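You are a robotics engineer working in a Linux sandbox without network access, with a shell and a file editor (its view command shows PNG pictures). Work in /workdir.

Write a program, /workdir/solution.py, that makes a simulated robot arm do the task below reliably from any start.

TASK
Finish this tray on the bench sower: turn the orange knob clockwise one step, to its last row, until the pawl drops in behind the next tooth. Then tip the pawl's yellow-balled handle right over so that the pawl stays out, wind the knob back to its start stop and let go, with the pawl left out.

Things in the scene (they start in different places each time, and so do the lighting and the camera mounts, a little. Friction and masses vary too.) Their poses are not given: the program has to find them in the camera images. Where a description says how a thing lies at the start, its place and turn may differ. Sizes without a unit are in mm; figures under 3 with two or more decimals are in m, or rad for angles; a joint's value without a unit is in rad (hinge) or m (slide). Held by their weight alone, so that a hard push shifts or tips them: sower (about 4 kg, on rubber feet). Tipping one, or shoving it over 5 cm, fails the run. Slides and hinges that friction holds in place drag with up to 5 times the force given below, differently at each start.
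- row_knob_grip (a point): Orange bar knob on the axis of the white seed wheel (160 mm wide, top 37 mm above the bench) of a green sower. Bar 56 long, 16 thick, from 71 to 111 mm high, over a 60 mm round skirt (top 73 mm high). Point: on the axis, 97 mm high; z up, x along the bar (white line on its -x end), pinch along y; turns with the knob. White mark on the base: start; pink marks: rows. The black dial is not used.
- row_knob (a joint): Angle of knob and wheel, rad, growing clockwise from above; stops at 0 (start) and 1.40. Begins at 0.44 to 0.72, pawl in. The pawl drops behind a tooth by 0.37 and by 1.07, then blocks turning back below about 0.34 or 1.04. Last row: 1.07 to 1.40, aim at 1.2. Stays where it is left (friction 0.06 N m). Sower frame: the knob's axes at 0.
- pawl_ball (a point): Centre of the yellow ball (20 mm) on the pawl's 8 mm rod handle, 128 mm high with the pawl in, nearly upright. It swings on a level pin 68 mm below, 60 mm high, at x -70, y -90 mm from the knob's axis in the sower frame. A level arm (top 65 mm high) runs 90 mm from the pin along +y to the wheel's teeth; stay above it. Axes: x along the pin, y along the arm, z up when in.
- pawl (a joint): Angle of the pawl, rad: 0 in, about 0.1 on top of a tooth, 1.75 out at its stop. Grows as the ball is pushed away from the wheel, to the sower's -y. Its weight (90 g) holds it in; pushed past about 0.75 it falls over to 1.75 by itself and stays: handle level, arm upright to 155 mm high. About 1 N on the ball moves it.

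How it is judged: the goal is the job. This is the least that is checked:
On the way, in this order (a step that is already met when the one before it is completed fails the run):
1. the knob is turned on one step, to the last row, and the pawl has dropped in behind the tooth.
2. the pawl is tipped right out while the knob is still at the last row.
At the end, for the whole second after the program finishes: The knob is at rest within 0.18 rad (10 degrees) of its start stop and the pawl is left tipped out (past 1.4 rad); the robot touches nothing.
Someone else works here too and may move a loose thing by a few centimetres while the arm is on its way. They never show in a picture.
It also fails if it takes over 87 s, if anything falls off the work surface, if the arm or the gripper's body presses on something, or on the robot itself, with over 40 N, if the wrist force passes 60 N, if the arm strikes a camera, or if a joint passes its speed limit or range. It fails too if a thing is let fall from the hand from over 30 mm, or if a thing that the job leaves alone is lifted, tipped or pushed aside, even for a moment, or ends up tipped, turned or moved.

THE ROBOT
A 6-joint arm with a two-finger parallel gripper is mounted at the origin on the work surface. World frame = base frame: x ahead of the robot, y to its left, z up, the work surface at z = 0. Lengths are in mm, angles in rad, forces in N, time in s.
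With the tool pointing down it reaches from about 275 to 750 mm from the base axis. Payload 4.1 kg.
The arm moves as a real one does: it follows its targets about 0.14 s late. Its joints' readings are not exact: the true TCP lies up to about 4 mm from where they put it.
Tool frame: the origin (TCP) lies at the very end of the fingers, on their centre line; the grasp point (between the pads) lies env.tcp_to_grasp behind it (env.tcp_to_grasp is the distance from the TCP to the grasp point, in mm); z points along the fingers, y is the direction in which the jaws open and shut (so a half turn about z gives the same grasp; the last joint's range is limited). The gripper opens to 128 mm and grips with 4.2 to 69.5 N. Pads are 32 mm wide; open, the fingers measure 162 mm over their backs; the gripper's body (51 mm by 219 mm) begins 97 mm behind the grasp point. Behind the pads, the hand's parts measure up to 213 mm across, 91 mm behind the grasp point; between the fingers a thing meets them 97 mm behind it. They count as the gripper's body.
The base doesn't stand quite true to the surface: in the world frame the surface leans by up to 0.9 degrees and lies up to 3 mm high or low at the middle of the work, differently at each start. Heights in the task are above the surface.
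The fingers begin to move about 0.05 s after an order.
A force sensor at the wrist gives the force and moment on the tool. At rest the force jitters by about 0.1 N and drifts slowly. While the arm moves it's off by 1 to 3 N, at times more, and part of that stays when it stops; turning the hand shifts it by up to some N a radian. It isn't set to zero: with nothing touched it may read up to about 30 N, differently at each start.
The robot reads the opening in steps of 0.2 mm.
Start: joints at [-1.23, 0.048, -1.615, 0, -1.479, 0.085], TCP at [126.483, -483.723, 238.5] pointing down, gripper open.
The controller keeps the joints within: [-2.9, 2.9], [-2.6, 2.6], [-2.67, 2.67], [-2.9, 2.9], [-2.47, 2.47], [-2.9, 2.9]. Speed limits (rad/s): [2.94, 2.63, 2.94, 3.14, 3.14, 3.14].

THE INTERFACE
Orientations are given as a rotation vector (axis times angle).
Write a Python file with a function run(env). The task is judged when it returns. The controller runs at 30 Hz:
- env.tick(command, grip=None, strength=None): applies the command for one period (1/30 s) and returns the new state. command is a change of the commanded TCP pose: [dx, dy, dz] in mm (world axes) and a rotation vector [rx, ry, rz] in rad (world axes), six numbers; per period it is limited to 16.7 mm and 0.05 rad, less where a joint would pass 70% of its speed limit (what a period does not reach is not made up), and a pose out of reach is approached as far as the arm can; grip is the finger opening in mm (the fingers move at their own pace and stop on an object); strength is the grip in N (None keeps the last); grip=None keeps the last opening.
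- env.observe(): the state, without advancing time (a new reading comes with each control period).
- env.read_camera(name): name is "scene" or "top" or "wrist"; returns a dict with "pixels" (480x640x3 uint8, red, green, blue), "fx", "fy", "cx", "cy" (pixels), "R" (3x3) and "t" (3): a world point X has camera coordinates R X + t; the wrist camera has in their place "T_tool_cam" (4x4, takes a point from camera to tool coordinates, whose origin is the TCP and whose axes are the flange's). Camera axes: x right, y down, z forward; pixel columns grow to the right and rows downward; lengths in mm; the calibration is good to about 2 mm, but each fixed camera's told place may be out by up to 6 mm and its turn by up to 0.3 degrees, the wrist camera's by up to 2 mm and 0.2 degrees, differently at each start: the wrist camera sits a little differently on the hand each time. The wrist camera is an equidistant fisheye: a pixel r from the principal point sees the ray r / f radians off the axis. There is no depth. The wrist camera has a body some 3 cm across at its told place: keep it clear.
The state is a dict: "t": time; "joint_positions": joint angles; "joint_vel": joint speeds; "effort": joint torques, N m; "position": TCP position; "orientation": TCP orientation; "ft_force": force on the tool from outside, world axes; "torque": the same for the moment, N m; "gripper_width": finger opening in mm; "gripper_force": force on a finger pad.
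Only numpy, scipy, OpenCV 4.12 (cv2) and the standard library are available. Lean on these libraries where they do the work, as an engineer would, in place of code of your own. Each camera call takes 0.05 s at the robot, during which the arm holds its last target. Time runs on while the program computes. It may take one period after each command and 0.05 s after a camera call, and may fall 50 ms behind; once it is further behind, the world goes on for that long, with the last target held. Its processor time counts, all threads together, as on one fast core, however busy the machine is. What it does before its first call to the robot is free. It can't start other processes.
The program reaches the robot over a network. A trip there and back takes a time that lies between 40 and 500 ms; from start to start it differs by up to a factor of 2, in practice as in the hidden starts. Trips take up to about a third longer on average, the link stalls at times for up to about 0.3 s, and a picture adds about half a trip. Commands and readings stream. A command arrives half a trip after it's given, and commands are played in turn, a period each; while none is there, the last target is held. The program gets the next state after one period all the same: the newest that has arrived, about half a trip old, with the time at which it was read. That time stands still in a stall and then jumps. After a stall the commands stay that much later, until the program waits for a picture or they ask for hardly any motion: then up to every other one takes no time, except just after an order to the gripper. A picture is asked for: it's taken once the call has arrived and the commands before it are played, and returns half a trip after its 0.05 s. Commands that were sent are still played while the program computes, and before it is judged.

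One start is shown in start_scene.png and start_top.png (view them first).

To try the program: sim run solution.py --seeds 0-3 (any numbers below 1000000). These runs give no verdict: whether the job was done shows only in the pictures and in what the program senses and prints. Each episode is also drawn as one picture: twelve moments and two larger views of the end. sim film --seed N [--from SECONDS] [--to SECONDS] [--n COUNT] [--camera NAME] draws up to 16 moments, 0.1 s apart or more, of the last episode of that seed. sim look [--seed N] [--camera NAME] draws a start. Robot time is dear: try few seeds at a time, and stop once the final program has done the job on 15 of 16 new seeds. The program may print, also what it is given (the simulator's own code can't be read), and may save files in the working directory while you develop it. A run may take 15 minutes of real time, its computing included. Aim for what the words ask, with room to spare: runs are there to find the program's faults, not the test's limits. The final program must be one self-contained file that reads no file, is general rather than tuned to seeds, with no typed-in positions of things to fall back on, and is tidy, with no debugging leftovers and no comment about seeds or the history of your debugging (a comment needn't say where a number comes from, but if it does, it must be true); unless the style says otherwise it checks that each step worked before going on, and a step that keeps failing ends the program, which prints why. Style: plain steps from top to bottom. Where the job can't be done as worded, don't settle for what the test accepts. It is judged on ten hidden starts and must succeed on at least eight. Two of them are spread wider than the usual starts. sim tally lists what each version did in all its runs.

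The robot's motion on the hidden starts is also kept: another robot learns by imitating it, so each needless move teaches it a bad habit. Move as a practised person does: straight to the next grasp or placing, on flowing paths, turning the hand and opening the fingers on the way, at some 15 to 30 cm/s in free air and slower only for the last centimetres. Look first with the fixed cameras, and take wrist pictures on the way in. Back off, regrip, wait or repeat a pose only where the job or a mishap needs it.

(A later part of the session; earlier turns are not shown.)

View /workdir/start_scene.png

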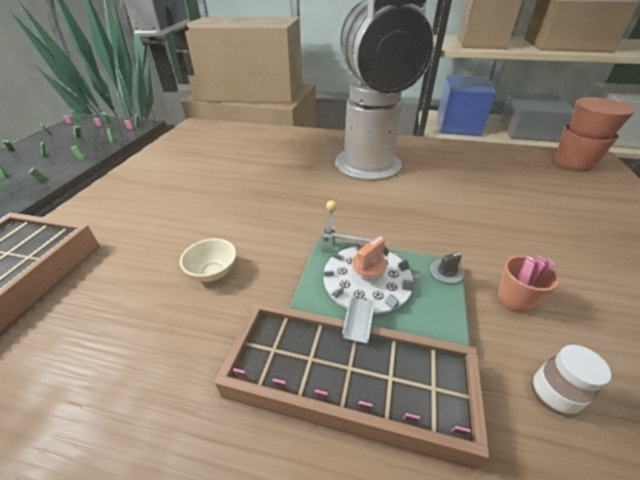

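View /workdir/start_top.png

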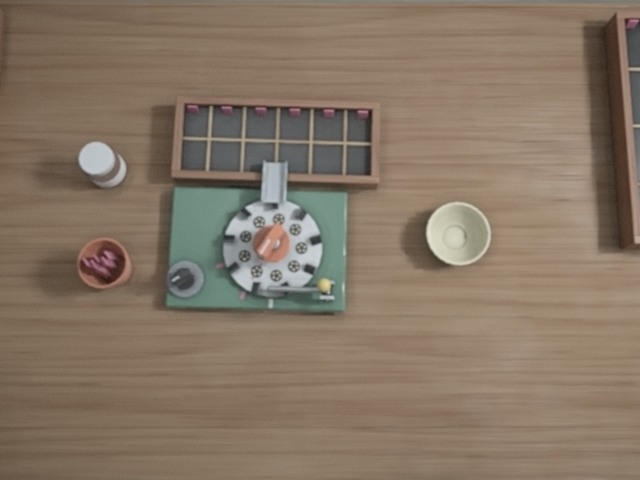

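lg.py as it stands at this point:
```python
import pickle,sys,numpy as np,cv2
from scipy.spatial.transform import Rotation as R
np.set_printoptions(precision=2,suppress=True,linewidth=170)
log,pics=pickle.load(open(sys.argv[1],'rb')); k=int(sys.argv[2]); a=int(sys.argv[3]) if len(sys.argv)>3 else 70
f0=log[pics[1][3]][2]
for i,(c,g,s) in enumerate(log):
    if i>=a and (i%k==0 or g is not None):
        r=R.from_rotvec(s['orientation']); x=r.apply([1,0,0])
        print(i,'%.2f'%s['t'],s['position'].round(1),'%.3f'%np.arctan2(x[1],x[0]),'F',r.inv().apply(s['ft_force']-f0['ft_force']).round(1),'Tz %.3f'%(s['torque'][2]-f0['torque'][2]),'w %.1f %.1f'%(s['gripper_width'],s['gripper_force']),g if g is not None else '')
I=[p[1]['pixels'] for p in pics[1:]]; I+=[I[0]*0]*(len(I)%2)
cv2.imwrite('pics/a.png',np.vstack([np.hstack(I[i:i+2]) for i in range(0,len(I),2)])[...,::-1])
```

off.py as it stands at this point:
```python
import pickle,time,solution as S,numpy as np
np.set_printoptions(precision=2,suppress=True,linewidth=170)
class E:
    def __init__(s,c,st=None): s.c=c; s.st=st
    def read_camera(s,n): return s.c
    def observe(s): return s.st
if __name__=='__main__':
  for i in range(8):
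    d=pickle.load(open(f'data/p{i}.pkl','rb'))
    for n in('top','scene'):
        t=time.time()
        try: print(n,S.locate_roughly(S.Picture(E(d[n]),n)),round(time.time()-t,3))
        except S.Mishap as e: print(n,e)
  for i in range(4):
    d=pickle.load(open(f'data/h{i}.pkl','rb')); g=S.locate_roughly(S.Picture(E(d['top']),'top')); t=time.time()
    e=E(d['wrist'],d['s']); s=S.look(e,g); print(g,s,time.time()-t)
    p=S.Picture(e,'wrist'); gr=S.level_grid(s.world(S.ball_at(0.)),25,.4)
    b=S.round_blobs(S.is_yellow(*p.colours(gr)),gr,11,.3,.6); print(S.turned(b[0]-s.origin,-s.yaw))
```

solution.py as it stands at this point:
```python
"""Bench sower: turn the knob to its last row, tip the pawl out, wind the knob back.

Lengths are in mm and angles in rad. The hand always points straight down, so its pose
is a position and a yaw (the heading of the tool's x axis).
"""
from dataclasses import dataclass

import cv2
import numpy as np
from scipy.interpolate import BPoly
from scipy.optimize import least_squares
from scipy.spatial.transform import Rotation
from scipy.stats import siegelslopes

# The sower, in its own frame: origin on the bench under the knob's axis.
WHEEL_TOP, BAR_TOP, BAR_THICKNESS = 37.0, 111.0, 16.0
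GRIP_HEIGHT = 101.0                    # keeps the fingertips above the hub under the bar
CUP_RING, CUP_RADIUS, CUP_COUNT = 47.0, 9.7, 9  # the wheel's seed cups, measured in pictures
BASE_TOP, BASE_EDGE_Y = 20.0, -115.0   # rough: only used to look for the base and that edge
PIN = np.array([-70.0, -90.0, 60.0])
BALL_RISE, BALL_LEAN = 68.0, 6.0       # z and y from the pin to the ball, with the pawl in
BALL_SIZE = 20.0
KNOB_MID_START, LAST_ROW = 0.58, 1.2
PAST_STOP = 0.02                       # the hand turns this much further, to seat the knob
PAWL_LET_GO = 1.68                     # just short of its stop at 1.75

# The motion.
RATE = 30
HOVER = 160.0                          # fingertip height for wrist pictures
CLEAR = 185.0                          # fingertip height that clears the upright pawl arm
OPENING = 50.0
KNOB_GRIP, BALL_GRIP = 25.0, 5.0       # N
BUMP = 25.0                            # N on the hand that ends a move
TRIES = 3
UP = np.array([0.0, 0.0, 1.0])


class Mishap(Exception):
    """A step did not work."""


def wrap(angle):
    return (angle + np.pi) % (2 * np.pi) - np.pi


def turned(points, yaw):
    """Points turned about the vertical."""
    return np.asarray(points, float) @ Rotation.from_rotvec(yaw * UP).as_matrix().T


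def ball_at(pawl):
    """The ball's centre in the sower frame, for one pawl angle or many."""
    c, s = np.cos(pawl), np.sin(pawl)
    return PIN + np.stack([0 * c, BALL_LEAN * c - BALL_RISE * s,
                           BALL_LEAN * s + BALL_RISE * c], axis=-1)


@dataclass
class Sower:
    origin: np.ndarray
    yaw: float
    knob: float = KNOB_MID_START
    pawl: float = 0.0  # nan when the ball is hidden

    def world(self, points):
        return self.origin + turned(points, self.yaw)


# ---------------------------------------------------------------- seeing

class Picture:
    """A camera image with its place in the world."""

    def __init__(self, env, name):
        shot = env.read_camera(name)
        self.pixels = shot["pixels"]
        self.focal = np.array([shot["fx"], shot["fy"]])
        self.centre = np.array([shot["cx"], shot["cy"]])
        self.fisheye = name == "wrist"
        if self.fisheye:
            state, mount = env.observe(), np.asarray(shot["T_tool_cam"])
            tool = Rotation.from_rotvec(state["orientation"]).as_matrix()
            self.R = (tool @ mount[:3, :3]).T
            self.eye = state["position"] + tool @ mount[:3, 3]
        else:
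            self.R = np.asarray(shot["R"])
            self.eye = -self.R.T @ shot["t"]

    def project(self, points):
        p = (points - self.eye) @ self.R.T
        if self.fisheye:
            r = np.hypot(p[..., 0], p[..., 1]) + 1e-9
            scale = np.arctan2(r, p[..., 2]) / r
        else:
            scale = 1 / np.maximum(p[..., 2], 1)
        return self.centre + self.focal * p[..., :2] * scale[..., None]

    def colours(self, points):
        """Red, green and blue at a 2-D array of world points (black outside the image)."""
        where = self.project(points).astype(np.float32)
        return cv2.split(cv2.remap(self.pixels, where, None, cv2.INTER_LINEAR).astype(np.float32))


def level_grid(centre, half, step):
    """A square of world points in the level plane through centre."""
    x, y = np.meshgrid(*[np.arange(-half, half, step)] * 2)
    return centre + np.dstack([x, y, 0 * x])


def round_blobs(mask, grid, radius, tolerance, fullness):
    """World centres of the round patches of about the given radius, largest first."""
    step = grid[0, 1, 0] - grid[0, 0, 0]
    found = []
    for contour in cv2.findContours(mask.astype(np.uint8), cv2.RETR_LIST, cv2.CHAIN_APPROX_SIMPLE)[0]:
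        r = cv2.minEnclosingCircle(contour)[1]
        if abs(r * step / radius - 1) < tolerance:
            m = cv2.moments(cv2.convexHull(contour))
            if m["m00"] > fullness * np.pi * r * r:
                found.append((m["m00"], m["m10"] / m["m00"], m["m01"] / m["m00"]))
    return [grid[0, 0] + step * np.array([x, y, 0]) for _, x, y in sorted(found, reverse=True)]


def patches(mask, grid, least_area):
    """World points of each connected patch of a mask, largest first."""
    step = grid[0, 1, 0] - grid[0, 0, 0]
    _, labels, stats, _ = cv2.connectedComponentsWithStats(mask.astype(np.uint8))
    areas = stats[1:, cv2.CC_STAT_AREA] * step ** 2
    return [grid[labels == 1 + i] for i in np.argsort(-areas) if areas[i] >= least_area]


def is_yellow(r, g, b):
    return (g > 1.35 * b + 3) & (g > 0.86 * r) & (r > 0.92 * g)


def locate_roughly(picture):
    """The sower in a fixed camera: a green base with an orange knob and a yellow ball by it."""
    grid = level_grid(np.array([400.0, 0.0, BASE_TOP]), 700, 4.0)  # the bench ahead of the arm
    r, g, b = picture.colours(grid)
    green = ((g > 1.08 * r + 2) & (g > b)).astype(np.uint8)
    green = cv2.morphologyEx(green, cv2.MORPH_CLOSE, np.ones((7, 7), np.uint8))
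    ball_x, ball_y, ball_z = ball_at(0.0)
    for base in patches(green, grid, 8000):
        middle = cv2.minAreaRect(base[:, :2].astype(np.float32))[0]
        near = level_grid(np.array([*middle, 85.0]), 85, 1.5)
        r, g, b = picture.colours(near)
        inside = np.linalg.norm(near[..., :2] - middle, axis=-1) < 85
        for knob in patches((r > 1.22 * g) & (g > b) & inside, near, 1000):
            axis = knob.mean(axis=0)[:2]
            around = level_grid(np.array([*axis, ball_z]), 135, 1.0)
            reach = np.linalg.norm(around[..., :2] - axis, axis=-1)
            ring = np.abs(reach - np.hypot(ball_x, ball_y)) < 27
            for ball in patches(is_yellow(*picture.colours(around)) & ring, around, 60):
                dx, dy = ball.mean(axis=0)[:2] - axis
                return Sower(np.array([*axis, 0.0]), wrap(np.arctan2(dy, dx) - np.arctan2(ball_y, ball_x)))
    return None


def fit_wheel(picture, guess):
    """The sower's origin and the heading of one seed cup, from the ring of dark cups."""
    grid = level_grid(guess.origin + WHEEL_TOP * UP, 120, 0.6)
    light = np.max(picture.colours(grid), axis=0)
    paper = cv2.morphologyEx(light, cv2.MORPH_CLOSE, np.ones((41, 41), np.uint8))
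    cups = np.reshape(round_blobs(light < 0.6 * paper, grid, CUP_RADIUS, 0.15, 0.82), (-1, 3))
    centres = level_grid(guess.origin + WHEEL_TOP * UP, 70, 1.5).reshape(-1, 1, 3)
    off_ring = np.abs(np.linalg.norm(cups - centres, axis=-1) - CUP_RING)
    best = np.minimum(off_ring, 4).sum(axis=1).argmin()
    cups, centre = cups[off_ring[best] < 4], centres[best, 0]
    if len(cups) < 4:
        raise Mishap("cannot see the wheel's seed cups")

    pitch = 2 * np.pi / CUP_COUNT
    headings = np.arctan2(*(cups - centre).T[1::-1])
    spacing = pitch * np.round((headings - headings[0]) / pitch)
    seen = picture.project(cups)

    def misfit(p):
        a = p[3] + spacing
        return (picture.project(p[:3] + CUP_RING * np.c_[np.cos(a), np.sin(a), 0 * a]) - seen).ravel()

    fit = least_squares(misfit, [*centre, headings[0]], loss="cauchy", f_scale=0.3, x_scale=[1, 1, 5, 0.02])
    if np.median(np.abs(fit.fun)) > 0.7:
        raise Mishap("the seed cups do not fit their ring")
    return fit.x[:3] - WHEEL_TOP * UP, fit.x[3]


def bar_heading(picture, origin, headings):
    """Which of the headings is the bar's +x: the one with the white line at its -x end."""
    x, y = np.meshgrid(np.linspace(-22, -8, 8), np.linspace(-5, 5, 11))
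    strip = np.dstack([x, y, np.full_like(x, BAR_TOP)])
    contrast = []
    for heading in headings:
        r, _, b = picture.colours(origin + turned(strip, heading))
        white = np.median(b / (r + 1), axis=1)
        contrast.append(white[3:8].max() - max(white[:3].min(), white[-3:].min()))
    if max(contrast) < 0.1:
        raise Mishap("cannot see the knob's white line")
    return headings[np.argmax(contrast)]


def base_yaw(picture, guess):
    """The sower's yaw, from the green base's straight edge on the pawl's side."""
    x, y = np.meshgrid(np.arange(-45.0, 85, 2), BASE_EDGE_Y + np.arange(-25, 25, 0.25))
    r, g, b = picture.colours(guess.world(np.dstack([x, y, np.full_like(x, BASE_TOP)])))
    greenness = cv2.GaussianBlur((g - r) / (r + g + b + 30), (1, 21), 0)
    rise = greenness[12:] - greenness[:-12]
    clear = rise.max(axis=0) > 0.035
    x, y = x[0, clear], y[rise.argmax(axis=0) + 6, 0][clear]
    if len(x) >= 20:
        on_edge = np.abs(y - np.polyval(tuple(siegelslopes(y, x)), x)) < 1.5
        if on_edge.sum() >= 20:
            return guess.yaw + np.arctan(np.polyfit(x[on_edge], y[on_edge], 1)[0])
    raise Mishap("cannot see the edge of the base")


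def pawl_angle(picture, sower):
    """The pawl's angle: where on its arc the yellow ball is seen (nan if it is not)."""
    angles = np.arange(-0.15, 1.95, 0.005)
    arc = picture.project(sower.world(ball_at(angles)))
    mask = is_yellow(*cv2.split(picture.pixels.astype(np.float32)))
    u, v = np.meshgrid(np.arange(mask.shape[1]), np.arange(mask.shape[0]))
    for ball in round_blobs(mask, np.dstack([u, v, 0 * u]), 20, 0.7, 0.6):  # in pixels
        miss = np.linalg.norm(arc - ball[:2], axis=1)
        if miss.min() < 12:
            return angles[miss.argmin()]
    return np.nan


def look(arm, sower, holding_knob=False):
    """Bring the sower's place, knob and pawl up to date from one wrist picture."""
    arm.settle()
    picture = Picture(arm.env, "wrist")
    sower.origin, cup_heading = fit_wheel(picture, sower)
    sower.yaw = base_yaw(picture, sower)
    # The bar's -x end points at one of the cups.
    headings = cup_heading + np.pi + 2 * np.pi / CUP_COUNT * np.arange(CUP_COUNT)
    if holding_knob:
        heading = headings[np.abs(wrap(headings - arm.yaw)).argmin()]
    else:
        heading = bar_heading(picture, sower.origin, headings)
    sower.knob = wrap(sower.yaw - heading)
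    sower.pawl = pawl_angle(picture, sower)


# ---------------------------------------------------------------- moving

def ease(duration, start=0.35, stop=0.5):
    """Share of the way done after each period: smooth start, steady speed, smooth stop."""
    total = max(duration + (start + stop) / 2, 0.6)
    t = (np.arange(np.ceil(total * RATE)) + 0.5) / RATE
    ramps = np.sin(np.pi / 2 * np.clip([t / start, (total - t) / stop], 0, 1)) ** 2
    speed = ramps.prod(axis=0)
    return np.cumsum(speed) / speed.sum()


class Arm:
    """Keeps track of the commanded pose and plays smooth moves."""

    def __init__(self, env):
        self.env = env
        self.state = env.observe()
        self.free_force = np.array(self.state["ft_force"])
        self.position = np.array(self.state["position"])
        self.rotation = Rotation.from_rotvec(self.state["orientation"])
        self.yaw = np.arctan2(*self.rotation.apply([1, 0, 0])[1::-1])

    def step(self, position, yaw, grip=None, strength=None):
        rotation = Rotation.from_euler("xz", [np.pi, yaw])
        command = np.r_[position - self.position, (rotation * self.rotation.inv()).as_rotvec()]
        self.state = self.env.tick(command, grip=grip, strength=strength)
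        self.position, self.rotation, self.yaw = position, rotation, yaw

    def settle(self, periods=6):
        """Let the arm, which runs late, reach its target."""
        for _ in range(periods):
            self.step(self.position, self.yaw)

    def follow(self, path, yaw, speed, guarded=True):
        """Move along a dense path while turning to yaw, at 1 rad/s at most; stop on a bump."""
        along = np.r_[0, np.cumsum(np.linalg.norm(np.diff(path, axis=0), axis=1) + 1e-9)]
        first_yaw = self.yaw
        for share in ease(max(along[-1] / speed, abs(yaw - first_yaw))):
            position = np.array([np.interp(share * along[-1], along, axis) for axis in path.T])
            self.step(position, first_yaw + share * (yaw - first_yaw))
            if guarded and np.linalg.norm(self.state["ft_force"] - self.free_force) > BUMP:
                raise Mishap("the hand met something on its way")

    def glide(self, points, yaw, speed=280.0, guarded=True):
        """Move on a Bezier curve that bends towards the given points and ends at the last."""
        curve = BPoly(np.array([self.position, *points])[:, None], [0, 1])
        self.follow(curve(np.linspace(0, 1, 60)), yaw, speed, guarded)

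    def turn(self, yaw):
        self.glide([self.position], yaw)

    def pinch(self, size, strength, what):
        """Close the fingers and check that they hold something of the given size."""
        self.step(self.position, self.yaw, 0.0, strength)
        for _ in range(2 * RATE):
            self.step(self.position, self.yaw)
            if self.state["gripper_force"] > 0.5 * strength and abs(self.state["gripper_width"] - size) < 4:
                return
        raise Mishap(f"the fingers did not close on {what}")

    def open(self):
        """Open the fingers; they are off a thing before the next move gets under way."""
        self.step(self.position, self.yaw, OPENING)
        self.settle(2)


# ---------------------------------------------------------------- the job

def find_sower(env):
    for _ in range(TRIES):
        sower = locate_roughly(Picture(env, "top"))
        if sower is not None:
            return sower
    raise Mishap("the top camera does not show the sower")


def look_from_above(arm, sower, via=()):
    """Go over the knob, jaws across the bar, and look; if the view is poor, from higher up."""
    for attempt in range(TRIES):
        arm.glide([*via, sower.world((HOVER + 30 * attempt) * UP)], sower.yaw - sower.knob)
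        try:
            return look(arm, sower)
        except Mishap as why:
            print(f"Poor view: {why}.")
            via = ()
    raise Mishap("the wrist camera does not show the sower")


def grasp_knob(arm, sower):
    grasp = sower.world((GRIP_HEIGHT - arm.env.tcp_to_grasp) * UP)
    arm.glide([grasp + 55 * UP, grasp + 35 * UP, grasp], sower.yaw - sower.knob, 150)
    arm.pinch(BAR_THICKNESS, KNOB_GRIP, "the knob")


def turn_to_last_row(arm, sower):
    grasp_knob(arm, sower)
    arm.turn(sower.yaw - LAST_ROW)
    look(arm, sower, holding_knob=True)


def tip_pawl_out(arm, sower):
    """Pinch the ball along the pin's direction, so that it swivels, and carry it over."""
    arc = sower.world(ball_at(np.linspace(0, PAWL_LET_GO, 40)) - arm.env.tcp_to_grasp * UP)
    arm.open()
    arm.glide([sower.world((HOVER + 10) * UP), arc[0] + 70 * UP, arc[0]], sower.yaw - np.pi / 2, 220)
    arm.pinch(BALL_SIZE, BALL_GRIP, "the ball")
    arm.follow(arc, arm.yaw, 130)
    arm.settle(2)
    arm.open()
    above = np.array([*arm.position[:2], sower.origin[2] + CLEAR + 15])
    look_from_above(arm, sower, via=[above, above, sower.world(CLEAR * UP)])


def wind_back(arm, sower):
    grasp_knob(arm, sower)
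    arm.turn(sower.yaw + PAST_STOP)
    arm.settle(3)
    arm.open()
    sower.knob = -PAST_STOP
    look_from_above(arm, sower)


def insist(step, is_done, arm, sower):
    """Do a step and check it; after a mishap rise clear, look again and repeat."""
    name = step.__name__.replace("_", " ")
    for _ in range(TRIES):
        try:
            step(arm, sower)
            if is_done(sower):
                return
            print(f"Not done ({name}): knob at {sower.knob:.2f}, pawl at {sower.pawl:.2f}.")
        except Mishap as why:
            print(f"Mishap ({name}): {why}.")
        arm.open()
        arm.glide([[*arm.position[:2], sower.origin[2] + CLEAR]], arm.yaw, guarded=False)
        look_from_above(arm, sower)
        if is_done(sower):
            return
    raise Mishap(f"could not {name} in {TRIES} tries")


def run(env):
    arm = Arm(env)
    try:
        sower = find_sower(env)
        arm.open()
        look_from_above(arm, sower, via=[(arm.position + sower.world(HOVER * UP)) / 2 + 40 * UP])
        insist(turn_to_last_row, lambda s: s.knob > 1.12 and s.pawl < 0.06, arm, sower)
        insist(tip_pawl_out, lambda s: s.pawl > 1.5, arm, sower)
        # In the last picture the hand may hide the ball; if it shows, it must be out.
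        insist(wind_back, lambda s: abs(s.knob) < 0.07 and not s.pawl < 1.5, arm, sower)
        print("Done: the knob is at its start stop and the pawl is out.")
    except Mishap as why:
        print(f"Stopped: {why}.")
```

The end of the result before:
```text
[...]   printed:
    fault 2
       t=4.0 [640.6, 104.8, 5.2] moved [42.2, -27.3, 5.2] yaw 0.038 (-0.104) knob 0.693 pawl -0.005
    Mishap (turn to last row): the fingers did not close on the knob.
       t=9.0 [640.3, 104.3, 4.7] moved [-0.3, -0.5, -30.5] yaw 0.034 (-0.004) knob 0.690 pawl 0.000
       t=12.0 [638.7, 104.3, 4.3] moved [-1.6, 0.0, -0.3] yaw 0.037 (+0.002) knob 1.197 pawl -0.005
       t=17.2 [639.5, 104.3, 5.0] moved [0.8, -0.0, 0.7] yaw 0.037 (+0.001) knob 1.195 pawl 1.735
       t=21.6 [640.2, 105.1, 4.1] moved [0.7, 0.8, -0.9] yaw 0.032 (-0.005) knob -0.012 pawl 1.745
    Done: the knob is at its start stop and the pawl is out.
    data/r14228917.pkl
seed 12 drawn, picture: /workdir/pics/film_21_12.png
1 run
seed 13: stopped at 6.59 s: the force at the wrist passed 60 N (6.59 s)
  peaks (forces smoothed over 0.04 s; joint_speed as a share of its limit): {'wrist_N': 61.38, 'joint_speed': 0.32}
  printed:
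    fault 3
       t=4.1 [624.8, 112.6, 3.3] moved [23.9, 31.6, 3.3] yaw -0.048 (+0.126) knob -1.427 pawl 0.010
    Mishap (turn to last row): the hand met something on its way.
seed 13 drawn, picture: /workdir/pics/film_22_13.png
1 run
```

```bash
cd /workdir; python3 lg.py data/r14190859.pkl 1000 >/dev/null; sim film --seed 13 --from 3.9 --to 4.1 --n 2 --camera wrist
```

View /workdir/pics/a.png

View /workdir/pics/film_22_13.png

```text
picture: /workdir/pics/part_1_13.png
```

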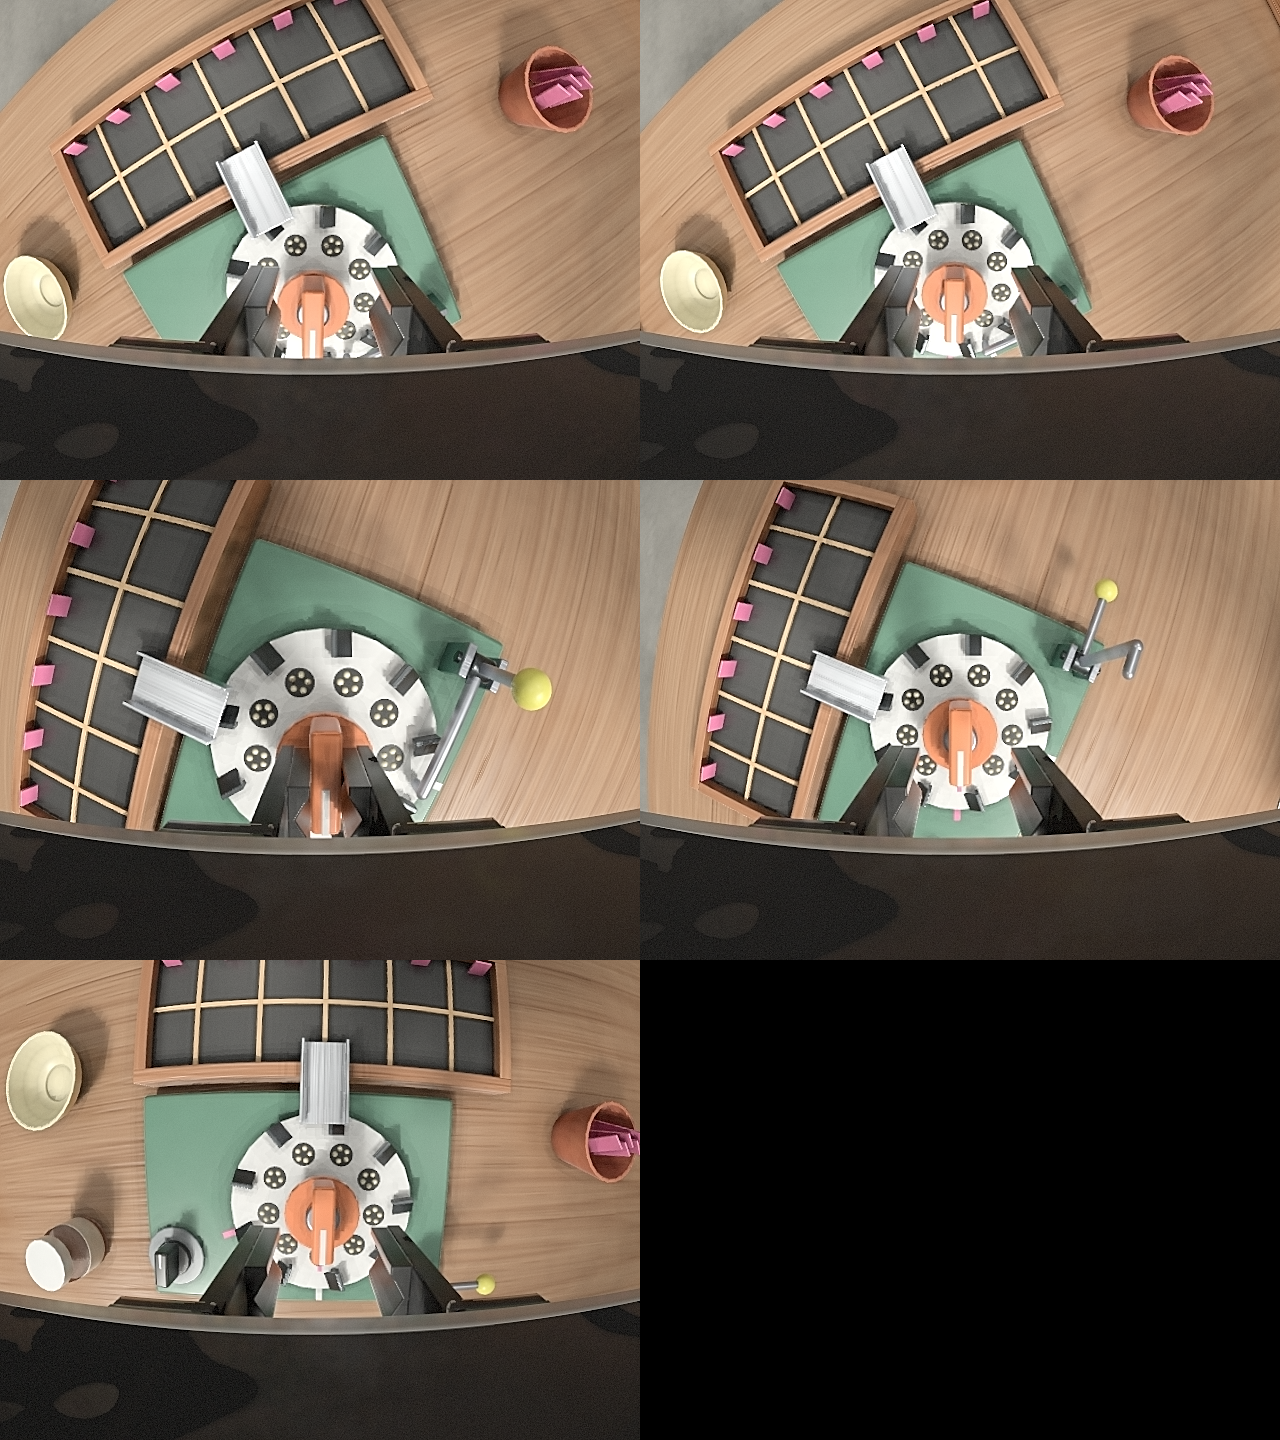

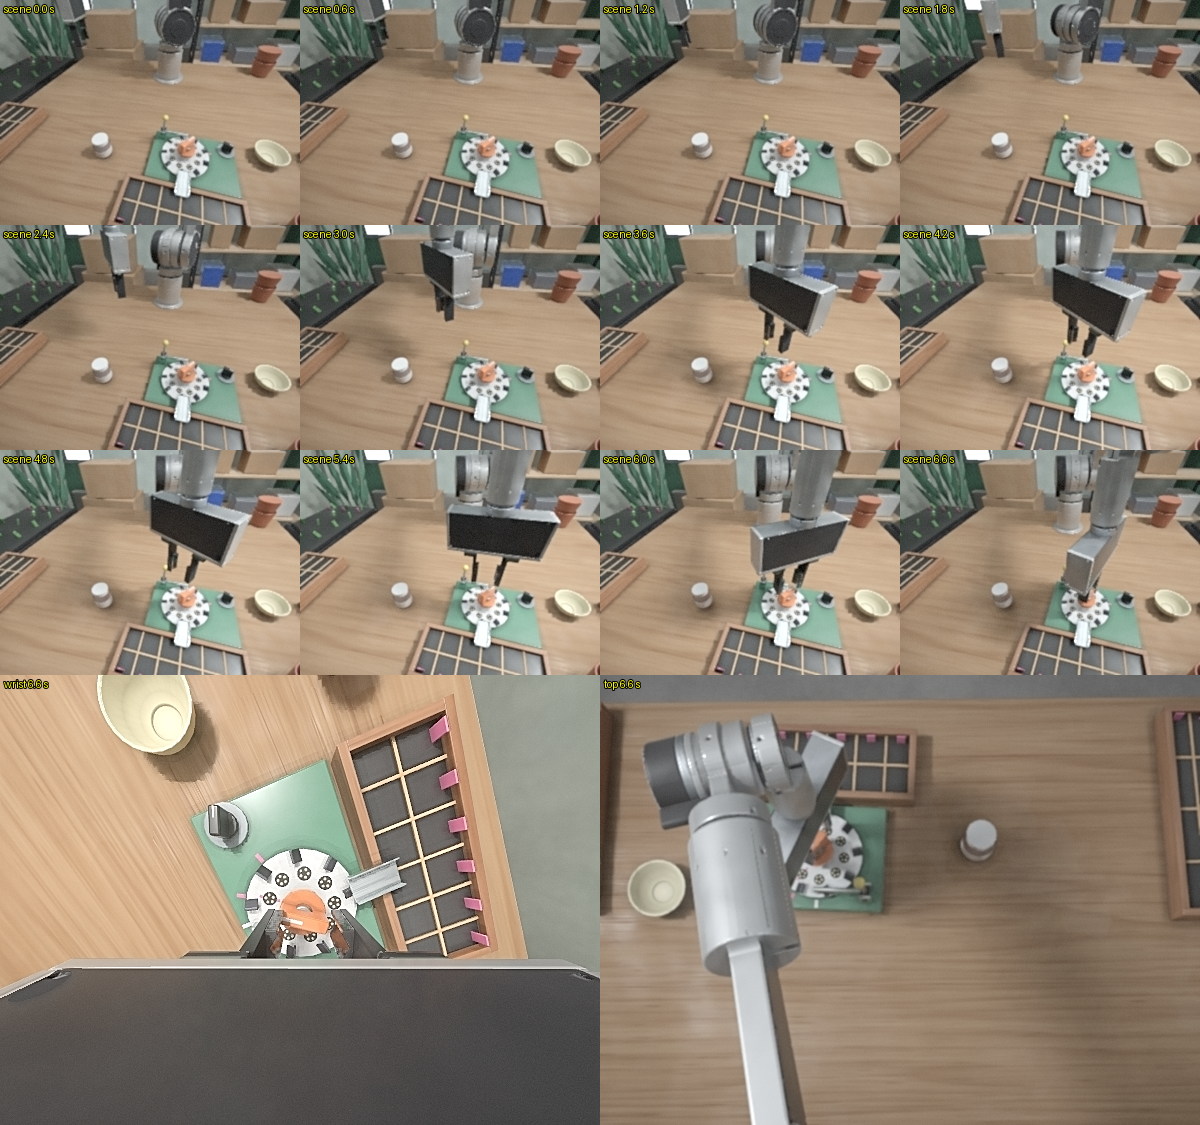

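```bash
cd /workdir; python3 - <<'E'
s=open('solution.py').read()
def sub(a,b):
    global s
    assert s.count(a)==1,a; s=s.replace(a,b)
i=s.index("def look(arm"); j=s.index("# ---------------------------------------------------------------- moving")
s=s[:i]+'''def look(arm, sower, holding_knob=False):
    """Bring the sower's place, knob and pawl up to date from one wrist picture."""
    arm.settle()
    picture = Picture(arm.env, "wrist")
    origin, cup_heading = fit_wheel(picture, sower)
    shift = np.linalg.norm((origin - sower.origin)[:2])
    sower.origin = origin
    sower.yaw = base_yaw(picture, sower)

    # The bar's -x end points at one of the cups, and the knob is between its stops.
    knobs = wrap(sower.yaw - cup_heading - np.pi - 2 * np.pi / CUP_COUNT * np.arange(CUP_COUNT))
    knobs = knobs[(knobs > -0.15) & (knobs < 1.55)]
    if holding_knob:
        knob = knobs[np.abs(sower.yaw - knobs - arm.yaw).argmin()]
    else:
        knob = knob_by_white_line(picture, sower, knobs)
    if shift > 20 and abs(knob - sower.knob) > 0.2:
        raise Mishap("the sower has moved and a finger may hide the knob")
    sower.knob = knob
    sower.pawl = pawl_angle(picture, sower)


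'''+s[j:]
sub('''def bar_heading(picture, origin, headings):
    """Which of the headings is the bar's +x: the one with the white line at its -x end."""''','''def knob_by_white_line(picture, sower, knobs):
    """Of the possible knob angles, the one that puts the bar's white line where it is seen."""''')
sub('''    for heading in headings:
        r, _, b = picture.colours(origin + turned(strip, heading))''','''    for knob in knobs:
        r, _, b = picture.colours(sower.world(turned(strip, -knob)))''')
sub("return headings[np.argmax(contrast)]","return knobs[np.argmax(contrast)]")
i=s.index("def look_from_above"); j=s.index("def grasp_knob")
s=s[:i]+'''def look_from_above(arm, sower, via=(), back=0.0):
    """Go over the knob, jaws across the bar, and look; if the view is poor, try a wider one."""
    for attempt in range(TRIES):
        spot = turned([-back, 0, HOVER + 25 * attempt], -sower.knob)
        arm.glide([*via, sower.world(spot)], sower.yaw - sower.knob)
        try:
            return look(arm, sower)
        except Mishap as why:
            print(f"Poor view: {why}.")
            via, back = (), STAND_BACK
    raise Mishap("the wrist camera does not show the sower")


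'''+s[j:]
sub("OPENING = 50.0\n","STAND_BACK = 35.0                      # along the bar: puts the wheel ahead of the fingers\nOPENING = 50.0\n")
sub("        look_from_above(arm, sower, via=[(arm.position + sower.world(HOVER * UP)) / 2 + 40 * UP])\n","        halfway = (arm.position + sower.world(HOVER * UP)) / 2\n        look_from_above(arm, sower, via=[halfway + 40 * UP], back=STAND_BACK)\n")
sub("        look_from_above(arm, sower)\n        if is_done","        look_from_above(arm, sower, back=STAND_BACK)\n        if is_done")
open('solution.py','w').write(s)
E
sed -i "s/_n\['k'\]==1/_n['k']==9/; s/_n\['k'\]==2/_n['k']==9/" fault.py
for a in "0 10" "3 13" "3.5 14" "2 15"; do set -- $a; (cat solution.py; echo "K=$1"; sed 's/(-1)\*\*k/(-1)**int(k)/' fault.py; cat tail.py) > devf.py; sim run devf.py --seeds $2; done
cat > v7.py <<'E'
from off import *
import glob
src=open('solution.py').read().replace("    if max(contrast) < 0.1:","    print(np.round(sorted(contrast)[::-1],2),end=' ')\n    if max(contrast) < 0.1:").replace("    if len(cups) < 4:","    print(len(cups),end=' ')\n    if len(cups) < 4:")
import types,sys; M=types.ModuleType('m'); sys.modules['m']=M; exec(src,M.__dict__)
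for f in sorted(glob.glob('data/r*.pkl')):
    log,pics=pickle.load(open(f,'rb')); s=M.locate_roughly(M.Picture(E(pics[0][1]),'top'))
    for n,c,st,i in pics[1:]:
        a=types.SimpleNamespace(env=E(c,st),settle=lambda:0,yaw=s.yaw-1.2)
        try: M.look(a,s,st['gripper_width']<20); print('%.2f|'%s.knob,end=' ')
        except M.Mishap as e: print(e,end='| ')
    print()
E
python3 v7.py
```

```text
seed 10: ran (18.57 s)
  peaks (forces smoothed over 0.04 s; joint_speed as a share of its limit): {'wrist_N': 11.63, 'joint_speed': 0.32}
  printed:
    fault 0
       t=3.8 [571.5, 53.0, 3.1] moved [-35.0, 28.3, 3.1] yaw -0.058 (-0.116) knob 0.476 pawl 0.010
       t=7.2 [571.1, 53.0, 1.9] moved [-0.4, -0.0, -1.2] yaw -0.060 (-0.002) knob 1.194 pawl 0.000
       t=12.6 [572.9, 53.2, 4.3] moved [1.8, 0.2, 2.3] yaw -0.060 (+0.000) knob 1.190 pawl 1.760
       t=17.2 [570.4, 52.8, 2.5] moved [-2.5, -0.4, -1.7] yaw -0.058 (+0.002) knob -0.003 pawl 1.760
    Done: the knob is at its start stop and the pawl is out.
    data/r14292509.pkl
seed 10 drawn, picture: /workdir/pics/film_23_10.png
1 run
seed 13: ran (18.87 s)
  peaks (forces smoothed over 0.04 s; joint_speed as a share of its limit): {'wrist_N': 12.77, 'joint_speed': 0.32}
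  printed:
    fault 3
       t=4.1 [624.9, 113.0, 3.6] moved [24.0, 32.0, 3.6] yaw -0.048 (+0.127) knob 0.668 pawl 0.000
       t=7.3 [622.6, 113.1, 2.0] moved [-2.3, 0.1, -1.6] yaw -0.046 (+0.002) knob 1.198 pawl -0.010
       t=12.7 [624.2, 113.1, 4.3] moved [1.6, 0.0, 2.3] yaw -0.047 (-0.001) knob 1.193 pawl 1.745
       t=17.5 [625.1, 112.0, 1.5] moved [0.9, -1.1, -2.8] yaw -0.044 (+0.003) knob 0.001 pawl 1.735
    Done: the knob is at its start stop and the pawl is out.
    data/r14307909.pkl
seed 13 drawn, picture: /workdir/pics/film_24_13.png
1 run
seed 14: ran (17.23 s)
  peaks (forces smoothed over 0.04 s; joint_speed as a share of its limit): {'wrist_N': 15.98, 'joint_speed': 0.32}
  printed:
    fault 3.5
       t=3.6 [624.0, -44.8, 3.1] moved [-19.9, 27.7, 3.1] yaw 0.357 (+0.105) knob 0.704 pawl 0.010
       t=6.3 [622.6, -45.2, 2.7] moved [-1.3, -0.3, -0.5] yaw 0.357 (+0.000) knob 1.196 pawl 0.000
       t=11.4 [622.9, -45.4, 2.7] moved [0.2, -0.2, 0.1] yaw 0.359 (+0.002) knob 1.198 pawl 1.730
       t=15.9 [623.9, -45.7, 2.4] moved [1.0, -0.3, -0.3] yaw 0.357 (-0.003) knob -0.009 pawl 1.725
    Done: the knob is at its start stop and the pawl is out.
    data/r14321204.pkl
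seed 14 drawn, picture: /workdir/pics/film_25_14.png
1 run
seed 15: ran (23.0 s, 0.06 s of it while the program computed)
  peaks (forces smoothed over 0.04 s; joint_speed as a share of its limit): {'wrist_N': 24.0, 'joint_speed': 0.32}
  printed:
    fault 2
       t=4.2 [595.1, 147.3, 1.6] moved [43.8, -23.6, 1.6] yaw 0.054 (-0.123) knob 0.581 pawl 0.015
       t=7.8 [595.4, 146.5, 2.7] moved [0.2, -0.7, 1.1] yaw 0.049 (-0.005) knob 1.190 pawl 0.025
       t=13.4 [596.9, 147.0, 4.4] moved [1.6, 0.5, 1.7] yaw 0.054 (+0.005) knob 1.193 pawl 1.785
    Mishap (wind back): the hand met something on its way.
       t=16.8 [596.1, 146.5, 2.5] moved [-0.8, -0.6, -1.9] yaw 0.050 (-0.003) knob 1.193 pawl 1.775
       t=21.5 [594.5, 147.6, 2.4] moved [-1.6, 1.1, -0.1] yaw 0.052 (+0.001) knob -0.011 pawl 1.760
    Done: the knob is at its start stop and the pawl is out.
    data/r14344081.pkl
seed 15 drawn, picture: /workdir/pics/film_26_15.png
1 run
7 [ 0.36 -0.01] 0.50| 5 1.17| 8 [ 0.33 -0.  ] 1.19| 
6 [0.38 0.04 0.03] 0.58| 5 1.19| 8 [0.33 0.01] 1.19| 7 [ 0.39 -0.   -0.02] -0.01| 
7 [ 0.35 -0.05] 0.50| 6 1.19| 8 [0.33 0.01] 1.19| 8 [0.36 0.01 0.  ] 0.00| 
6 [ 0.41  0.02 -0.07] 0.61| 5 1.19| 6 [ 0.38 -0.08] 1.19| 7 [ 0.43  0.01 -0.04] -0.01| 
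7 [0.41 0.05 0.02] 0.63| 5 1.19| 7 [0.38 0.03] 1.20| 8 [ 0.42  0.   -0.02] -0.00| 
7 [ 0.37 -0.04 -0.04] 0.70| 5 1.19| 5 [ 0.4 -0. ] 1.19| 7 [ 0.38  0.02 -0.04] 0.00| 
2 cannot see the wheel's seed cups| 4 [0.34 0.1 ] 0.48| 6 1.19| 8 [ 0.36 -0.01] 1.19| 8 [ 0.39  0.   -0.01] -0.00| 
7 [0.13 0.02 0.  ] 0.66| 5 1.20| 4 [0.45 0.13] 1.20| 7 [ 0.46 -0.1 ] 1.20| 8 [ 0.38  0.02 -0.01] -0.00| 
9 [ 0.47  0.01 -0.  ] 0.69| 8 [ 0.42 -0.03 -0.03] 0.69| 5 1.20| 7 [ 0.43 -0.05] 1.19| 7 [ 0.44 -0.01 -0.09] -0.01| 
5 [0.38 0.08] 0.47| 6 1.19| 7 [0.34 0.01] 1.19| 7 [0.39 0.03 0.  ] -0.00| 
8 [ 0.3  -0.01 -0.04] 0.67| 4 1.20| 6 [ 0.3  -0.01] 1.19| 6 [ 0.41  0.   -0.04] 0.00| 
7 [ 0.43  0.07 -0.02] 0.70| 5 1.20| 6 [ 0.42 -0.02] 1.20| 7 [ 0.37  0.02 -0.06] -0.01| 
8 [ 0.41  0.01 -0.  ] 0.58| 5 1.19| 7 [ 0.42 -0.04] 1.19| 7 [ 0.43 -0.02] 1.19| 8 [ 0.4   0.   -0.01] -0.01|
```

```bash
cd /workdir; python3 lg.py data/r14344081.pkl 5 100
```

View /workdir/pics/a.png

```text
100 3.64 [503.7 158.8 166.4] -0.436 F [-0.9 -1.6 -0.1] Tz -0.004 w 49.9 0.0 
105 3.80 [511.2 173.2 161.4] -0.417 F [-0.5  0.5  0.8] Tz -0.010 w 49.9 0.0 
110 4.38 [518.9 184.  160.8] -0.404 F [-0.   0.1 -0.2] Tz -0.004 w 49.9 0.0 
115 4.54 [518.7 184.2 160.1] -0.403 F [-0.3  0.2  0. ] Tz -0.003 w 49.9 0.0 
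120 4.69 [520.5 184.  160. ] -0.404 F [-0.5 -0.1 -0.6] Tz -0.001 w 49.9 0.0 
125 4.82 [529.1 180.2 159.3] -0.413 F [-0.4 -0.3 -0.1] Tz 0.006 w 49.9 0.0 
130 5.04 [558.2 165.7 150.1] -0.447 F [ 1.3  0.1 -1.1] Tz -0.009 w 49.9 0.0 
135 5.19 [575.8 156.5 140.4] -0.470 F [ 0.4 -0.7 -0.7] Tz -0.021 w 49.9 0.0 
140 5.36 [591.1 149.6 125.1] -0.493 F [ 2.6 -0.1 -1. ] Tz -0.007 w 49.9 0.0 
144 5.50 [594.3 147.4 108.1] -0.510 F [ 0.4 -0.2 -0.3] Tz -0.013 w 49.9 0.0 0.0
145 5.52 [594.3 147.3 106.2] -0.511 F [ 0.3 -0.1  0.7] Tz -0.014 w 49.9 0.0 
150 5.71 [593.4 147.   92.9] -0.524 F [0.2 0.5 0.1] Tz -0.004 w 49.9 0.0 
155 5.88 [594.9 147.4  92.1] -0.527 F [-0.1  0.2 -0.1] Tz -0.012 w 30.5 0.0 
160 6.03 [594.4 146.3  92.2] -0.528 F [-3.8  6.6 -7.2] Tz -0.168 w 16.0 25.0 
165 6.20 [594.4 146.3  92.2] -0.528 F [-4.   6.6 -6.8] Tz -0.169 w 16.0 25.0 
170 6.38 [594.4 146.3  92.2] -0.529 F [-4.   6.7 -7. ] Tz -0.074 w 16.0 25.0 
175 6.54 [594.4 146.3  92.2] -0.569 F [-3.9  6.9 -7. ] Tz 0.307 w 16.0 25.0 
180 6.57 [594.4 146.3  92.2] -0.583 F [-4.4  7.1 -7. ] Tz 0.310 w 16.0 25.0 
185 6.88 [594.3 146.3  92.2] -0.822 F [-1.2  8.7 -7.4] Tz 0.301 w 16.0 25.0 
190 7.03 [594.3 146.3  92.2] -0.860 F [-0.8  9.  -7.2] Tz 0.318 w 16.0 25.0 
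195 7.17 [594.3 146.2  92.2] -0.960 F [ 1.1  9.  -6.9] Tz 0.293 w 16.0 25.0 
197 7.80 [594.2 146.2  92.2] -1.145 F [ 2.2  8.8 -7.1] Tz 0.281 w 16.0 25.0 50.0
200 7.88 [594.2 146.2  92.2] -1.145 F [ 2.3  8.7 -7. ] Tz 0.275 w 16.0 25.0 
205 8.07 [594.2 146.2  92.2] -1.145 F [ 2.1  8.7 -7. ] Tz 0.285 w 16.0 25.0 
210 8.24 [595.7 147.   92.1] -1.146 F [ 0.1 -0.3 -0.6] Tz -0.041 w 42.1 0.0 
215 8.39 [594.1 146.7  94.2] -1.157 F [0.2 0.2 1.1] Tz -0.044 w 49.6 0.0 
220 8.55 [591.1 143.2 114.1] -1.203 F [ 0.1 -0.   0.5] Tz -0.032 w 49.9 0.0 
225 8.73 [582.3 126.8 149.8] -1.282 F [-0.  -1.8 -1.5] Tz -0.023 w 49.9 0.0 
230 8.91 [562.   99.  165.7] -1.363 F [-0.   0.5 -1.6] Tz -0.032 w 49.9 0.0 
235 9.05 [544.5  75.6 160.5] -1.429 F [ 1.7  0.6 -2.2] Tz -0.040 w 49.9 0.0 
238 9.16 [534.8  64.  146.7] -1.473 F [ 0.6 -0.5 -0.2] Tz -0.038 w 49.9 0.0 0.0
240 9.18 [533.8  62.9 144.3] -1.479 F [ 0.8 -0.1 -0.9] Tz -0.036 w 49.9 0.0 
245 9.18 [533.8  62.9 144.3] -1.479 F [ 0.8 -0.1 -0.9] Tz -0.036 w 49.9 0.0 
250 9.55 [530.5  59.5 119.2] -1.521 F [ 0.3 -0.3 -0.1] Tz -0.026 w 49.9 0.0 
255 9.71 [530.4  59.4 120. ] -1.521 F [ 0.1 -0.2 -0.3] Tz -0.036 w 30.5 0.0 
260 9.86 [528.5  59.3 119.8] -1.522 F [-0.7  5.7 -6.9] Tz -0.044 w 19.3 5.0 
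265 10.06 [528.5  59.3 119.8] -1.522 F [-0.6  5.6 -6.5] Tz -0.044 w 19.3 5.0 
270 10.24 [528.5  59.3 119.8] -1.522 F [-0.7  5.7 -6.6] Tz -0.047 w 19.3 5.0 
275 10.41 [528.6  58.  119.9] -1.521 F [-1.3  7.4 -6.6] Tz -0.053 w 19.5 5.0 
280 10.55 [529.1  48.6 119.7] -1.519 F [-1.5  6.7 -3.8] Tz -0.037 w 19.3 5.0 
285 10.73 [530.2  27.  114.6] -1.521 F [-1.  6.  1.] Tz -0.032 w 19.3 5.0 
290 10.90 [531.3   8.7 103.1] -1.522 F [-0.2  6.3 -0.2] Tz -0.031 w 19.3 5.0 
295 10.94 [531.5   4.7  99.4] -1.523 F [ 0.2  6.5 -0.5] Tz -0.037 w 19.3 5.0 
300 11.22 [532.3 -12.3  68.1] -1.523 F [-0.6  3.6 -0.8] Tz -0.036 w 19.3 5.0 50.0
305 11.40 [532.4 -14.3  53.4] -1.522 F [-0.   1.4  0.9] Tz -0.038 w 19.3 5.0 
310 11.55 [532.6 -14.3  50.3] -1.521 F [-0.4  3.3 -0.1] Tz -0.039 w 19.6 1.7 
315 11.73 [534.1 -14.7  50.6] -1.521 F [ 0.5 -0.7 -0.3] Tz -0.037 w 46.8 0.0 
320 11.89 [531.  -15.   57.3] -1.508 F [ 0.7 -0.   1.1] Tz -0.033 w 49.9 0.0 
325 12.04 [531.1 -15.   87.4] -1.469 F [-0.1  0.8  0.2] Tz -0.037 w 49.9 0.0 
330 12.18 [534.6 -13.2 126.8] -1.424 F [ 1.6  0.4 -0.5] Tz -0.043 w 49.9 0.0 
335 12.39 [546.7  11.  181.5] -1.348 F [ 1.6 -0.1 -3.6] Tz -0.037 w 49.9 0.0 
340 12.55 [562.4  50.1 194.1] -1.286 F [ 1.5 -0.8 -2. ] Tz -0.042 w 49.9 0.0 
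345 12.73 [578.7  97.7 187.3] -1.217 F [-0.6 -2.6 -1. ] Tz -0.029 w 49.9 0.0 
350 12.90 [591.4 132.2 176.4] -1.167 F [-0.1 -1.2  0.6] Tz -0.033 w 49.9 0.0 
355 13.47 [595.7 145.4 164.6] -1.142 F [ 0.3 -0.2 -0.3] Tz -0.041 w 49.9 0.0 
360 13.64 [595.5 145.9 163.4] -1.141 F [ 0.2 -0.2 -0.2] Tz -0.036 w 49.9 0.0 
365 13.81 [595.9 146.5 162.5] -1.141 F [ 0.5  0.1 -0.8] Tz -0.043 w 49.9 0.0 
370 13.98 [598.2 147.3 152.1] -1.140 F [-0.5 -0.3 -0.6] Tz -0.034 w 49.9 0.0 
375 14.14 [596.3 146.8 127.6] -1.140 F [ 0.2 -1.4  1.5] Tz -0.035 w 49.9 0.0 
380 14.32 [595.2 146.5 104.6] -1.140 F [ 1.  -0.9  0.3] Tz -0.044 w 49.9 0.0 0.0
385 14.47 [596.  146.7  96.5] -1.139 F [ 0.2 -0.1 -0.1] Tz -0.034 w 49.9 0.0 
390 14.60 [597.2 147.1  95.2] -1.139 F [ 0.2 -0.4 -0.3] Tz -0.025 w 46.6 0.0 
395 14.81 [594.5 145.9  94.8] -1.139 F [  0.8  16.6 -21.7] Tz -0.264 w 16.0 25.0 
396 14.84 [594.5 145.9  94.8] -1.139 F [  1.1  16.2 -19.2] Tz -0.269 w 16.0 25.0 50.0
400 14.97 [594.5 145.9  94.8] -1.139 F [  1.3  16.1 -17.1] Tz -0.268 w 16.0 25.0 
405 15.14 [596.  146.5  94.7] -1.139 F [ 0.3 -1.2 -0.4] Tz -0.036 w 20.6 0.0 
410 15.28 [597.4 147.1  94.7] -1.139 F [ 0.2 -0.4 -0.3] Tz -0.033 w 45.4 0.0 
415 15.46 [594.3 146.2 101.5] -1.139 F [-0.1 -0.3  0.6] Tz -0.026 w 49.9 0.0 
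420 15.63 [595.8 146.7 139.9] -1.139 F [-1.6  0.6  0.3] Tz -0.034 w 49.9 0.0 
425 15.76 [599.  147.7 171.2] -1.139 F [-0.2 -0.1 -0.2] Tz -0.045 w 49.9 0.0 
430 15.96 [598.7 147.6 189.9] -1.139 F [ 0.7  0.3 -1.2] Tz -0.026 w 49.9 0.0 
435 16.15 [595.4 148.4 186.9] -1.140 F [ 0.6 -0.1 -0.4] Tz -0.034 w 49.9 0.0 
440 16.32 [589.9 161.4 176.6] -1.140 F [-0.3 -1.4  0.3] Tz -0.043 w 49.9 0.0 
445 16.44 [583.  172.8 167.5] -1.137 F [-0.4 -0.8  0.7] Tz -0.035 w 49.9 0.0 
450 16.99 [582.5 178.8 164.8] -1.139 F [ 0.6 -0.3 -0.6] Tz -0.046 w 49.9 0.0 
455 17.12 [582.5 178.8 164.9] -1.139 F [ 0.5 -0.2 -0.4] Tz -0.044 w 49.9 0.0 
460 17.33 [583.9 176.9 164.4] -1.139 F [-0.2  0.6 -0.7] Tz -0.038 w 49.9 0.0 
465 17.50 [589.7 164.7 156.1] -1.139 F [ 1.1  0.3 -0.2] Tz -0.029 w 49.9 0.0 
470 17.68 [594.7 149.8 133.5] -1.144 F [-0.7  0.2 -1. ] Tz -0.030 w 49.9 0.0 
475 17.84 [594.7 145.9 109.2] -1.143 F [0.2 0.3 1.1] Tz -0.047 w 49.9 0.0 
477 17.90 [594.5 145.9 102.7] -1.143 F [-0.2 -0.1  0.1] Tz -0.041 w 49.9 0.0 0.0
480 17.97 [594.5 145.9  97.3] -1.142 F [-0.2 -0.1 -0.9] Tz -0.036 w 49.9 0.0 
485 18.18 [596.3 146.4  92.9] -1.142 F [ 0.4 -0.1 -0.3] Tz -0.034 w 49.1 0.0 
490 18.34 [596.7 146.6  92.9] -1.142 F [ 0.3 -0.3 -0.8] Tz -0.030 w 21.8 0.0 
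495 18.50 [594.6 145.6  92.8] -1.142 F [-0.3 11.4 -9.5] Tz -0.151 w 16.0 25.0 
500 18.67 [594.6 145.6  92.8] -1.142 F [ -0.2  10.8 -10.5] Tz -0.154 w 16.0 25.0 
505 18.81 [594.6 145.6  92.8] -1.138 F [ -0.4  10.7 -10.6] Tz -0.323 w 16.0 25.0 
510 19.01 [594.6 145.7  92.8] -1.046 F [-0.7  9.7 -9.5] Tz -0.339 w 16.0 25.0 
515 19.18 [594.8 145.7  92.8] -0.887 F [ -2.7   8.6 -10.4] Tz -0.350 w 16.0 25.0 
520 19.33 [594.9 145.8  92.8] -0.738 F [-6.5  6.  -9.2] Tz -0.324 w 16.0 25.0 
525 19.50 [595.  145.9  92.8] -0.572 F [-6.8  4.4 -8.3] Tz -0.335 w 16.0 25.0 
530 19.65 [595.1 146.   92.8] -0.422 F [-8.2  3.5 -9. ] Tz -0.323 w 16.0 25.0 
535 19.82 [595.2 146.2  92.8] -0.247 F [-9.1  1.6 -8.4] Tz -0.324 w 16.0 25.0 
540 19.95 [595.2 146.3  92.8] -0.125 F [-9.3 -0.1 -8.3] Tz -0.310 w 16.0 25.0 
545 20.17 [595.2 146.4  92.8] 0.025 F [-8.  -1.5 -7.8] Tz -0.287 w 16.0 25.0 50.0
550 20.31 [595.2 146.5  92.8] 0.060 F [-7.9 -2.5 -7.4] Tz -0.281 w 16.0 25.0 
555 20.49 [596.6 146.8  92.8] 0.070 F [ 0.6  0.2 -0.4] Tz 0.021 w 26.1 0.0 
560 20.66 [595.9 146.6  93.1] 0.071 F [-0.1  0.6 -0.2] Tz 0.010 w 48.7 0.0 
565 20.80 [593.2 145.8 103.4] 0.071 F [0.2 0.2 1.1] Tz 0.018 w 49.9 0.0 
570 21.00 [597.3 147.1 145.8] 0.071 F [ 1.4 -0.8 -1.8] Tz 0.022 w 49.9 0.0
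```

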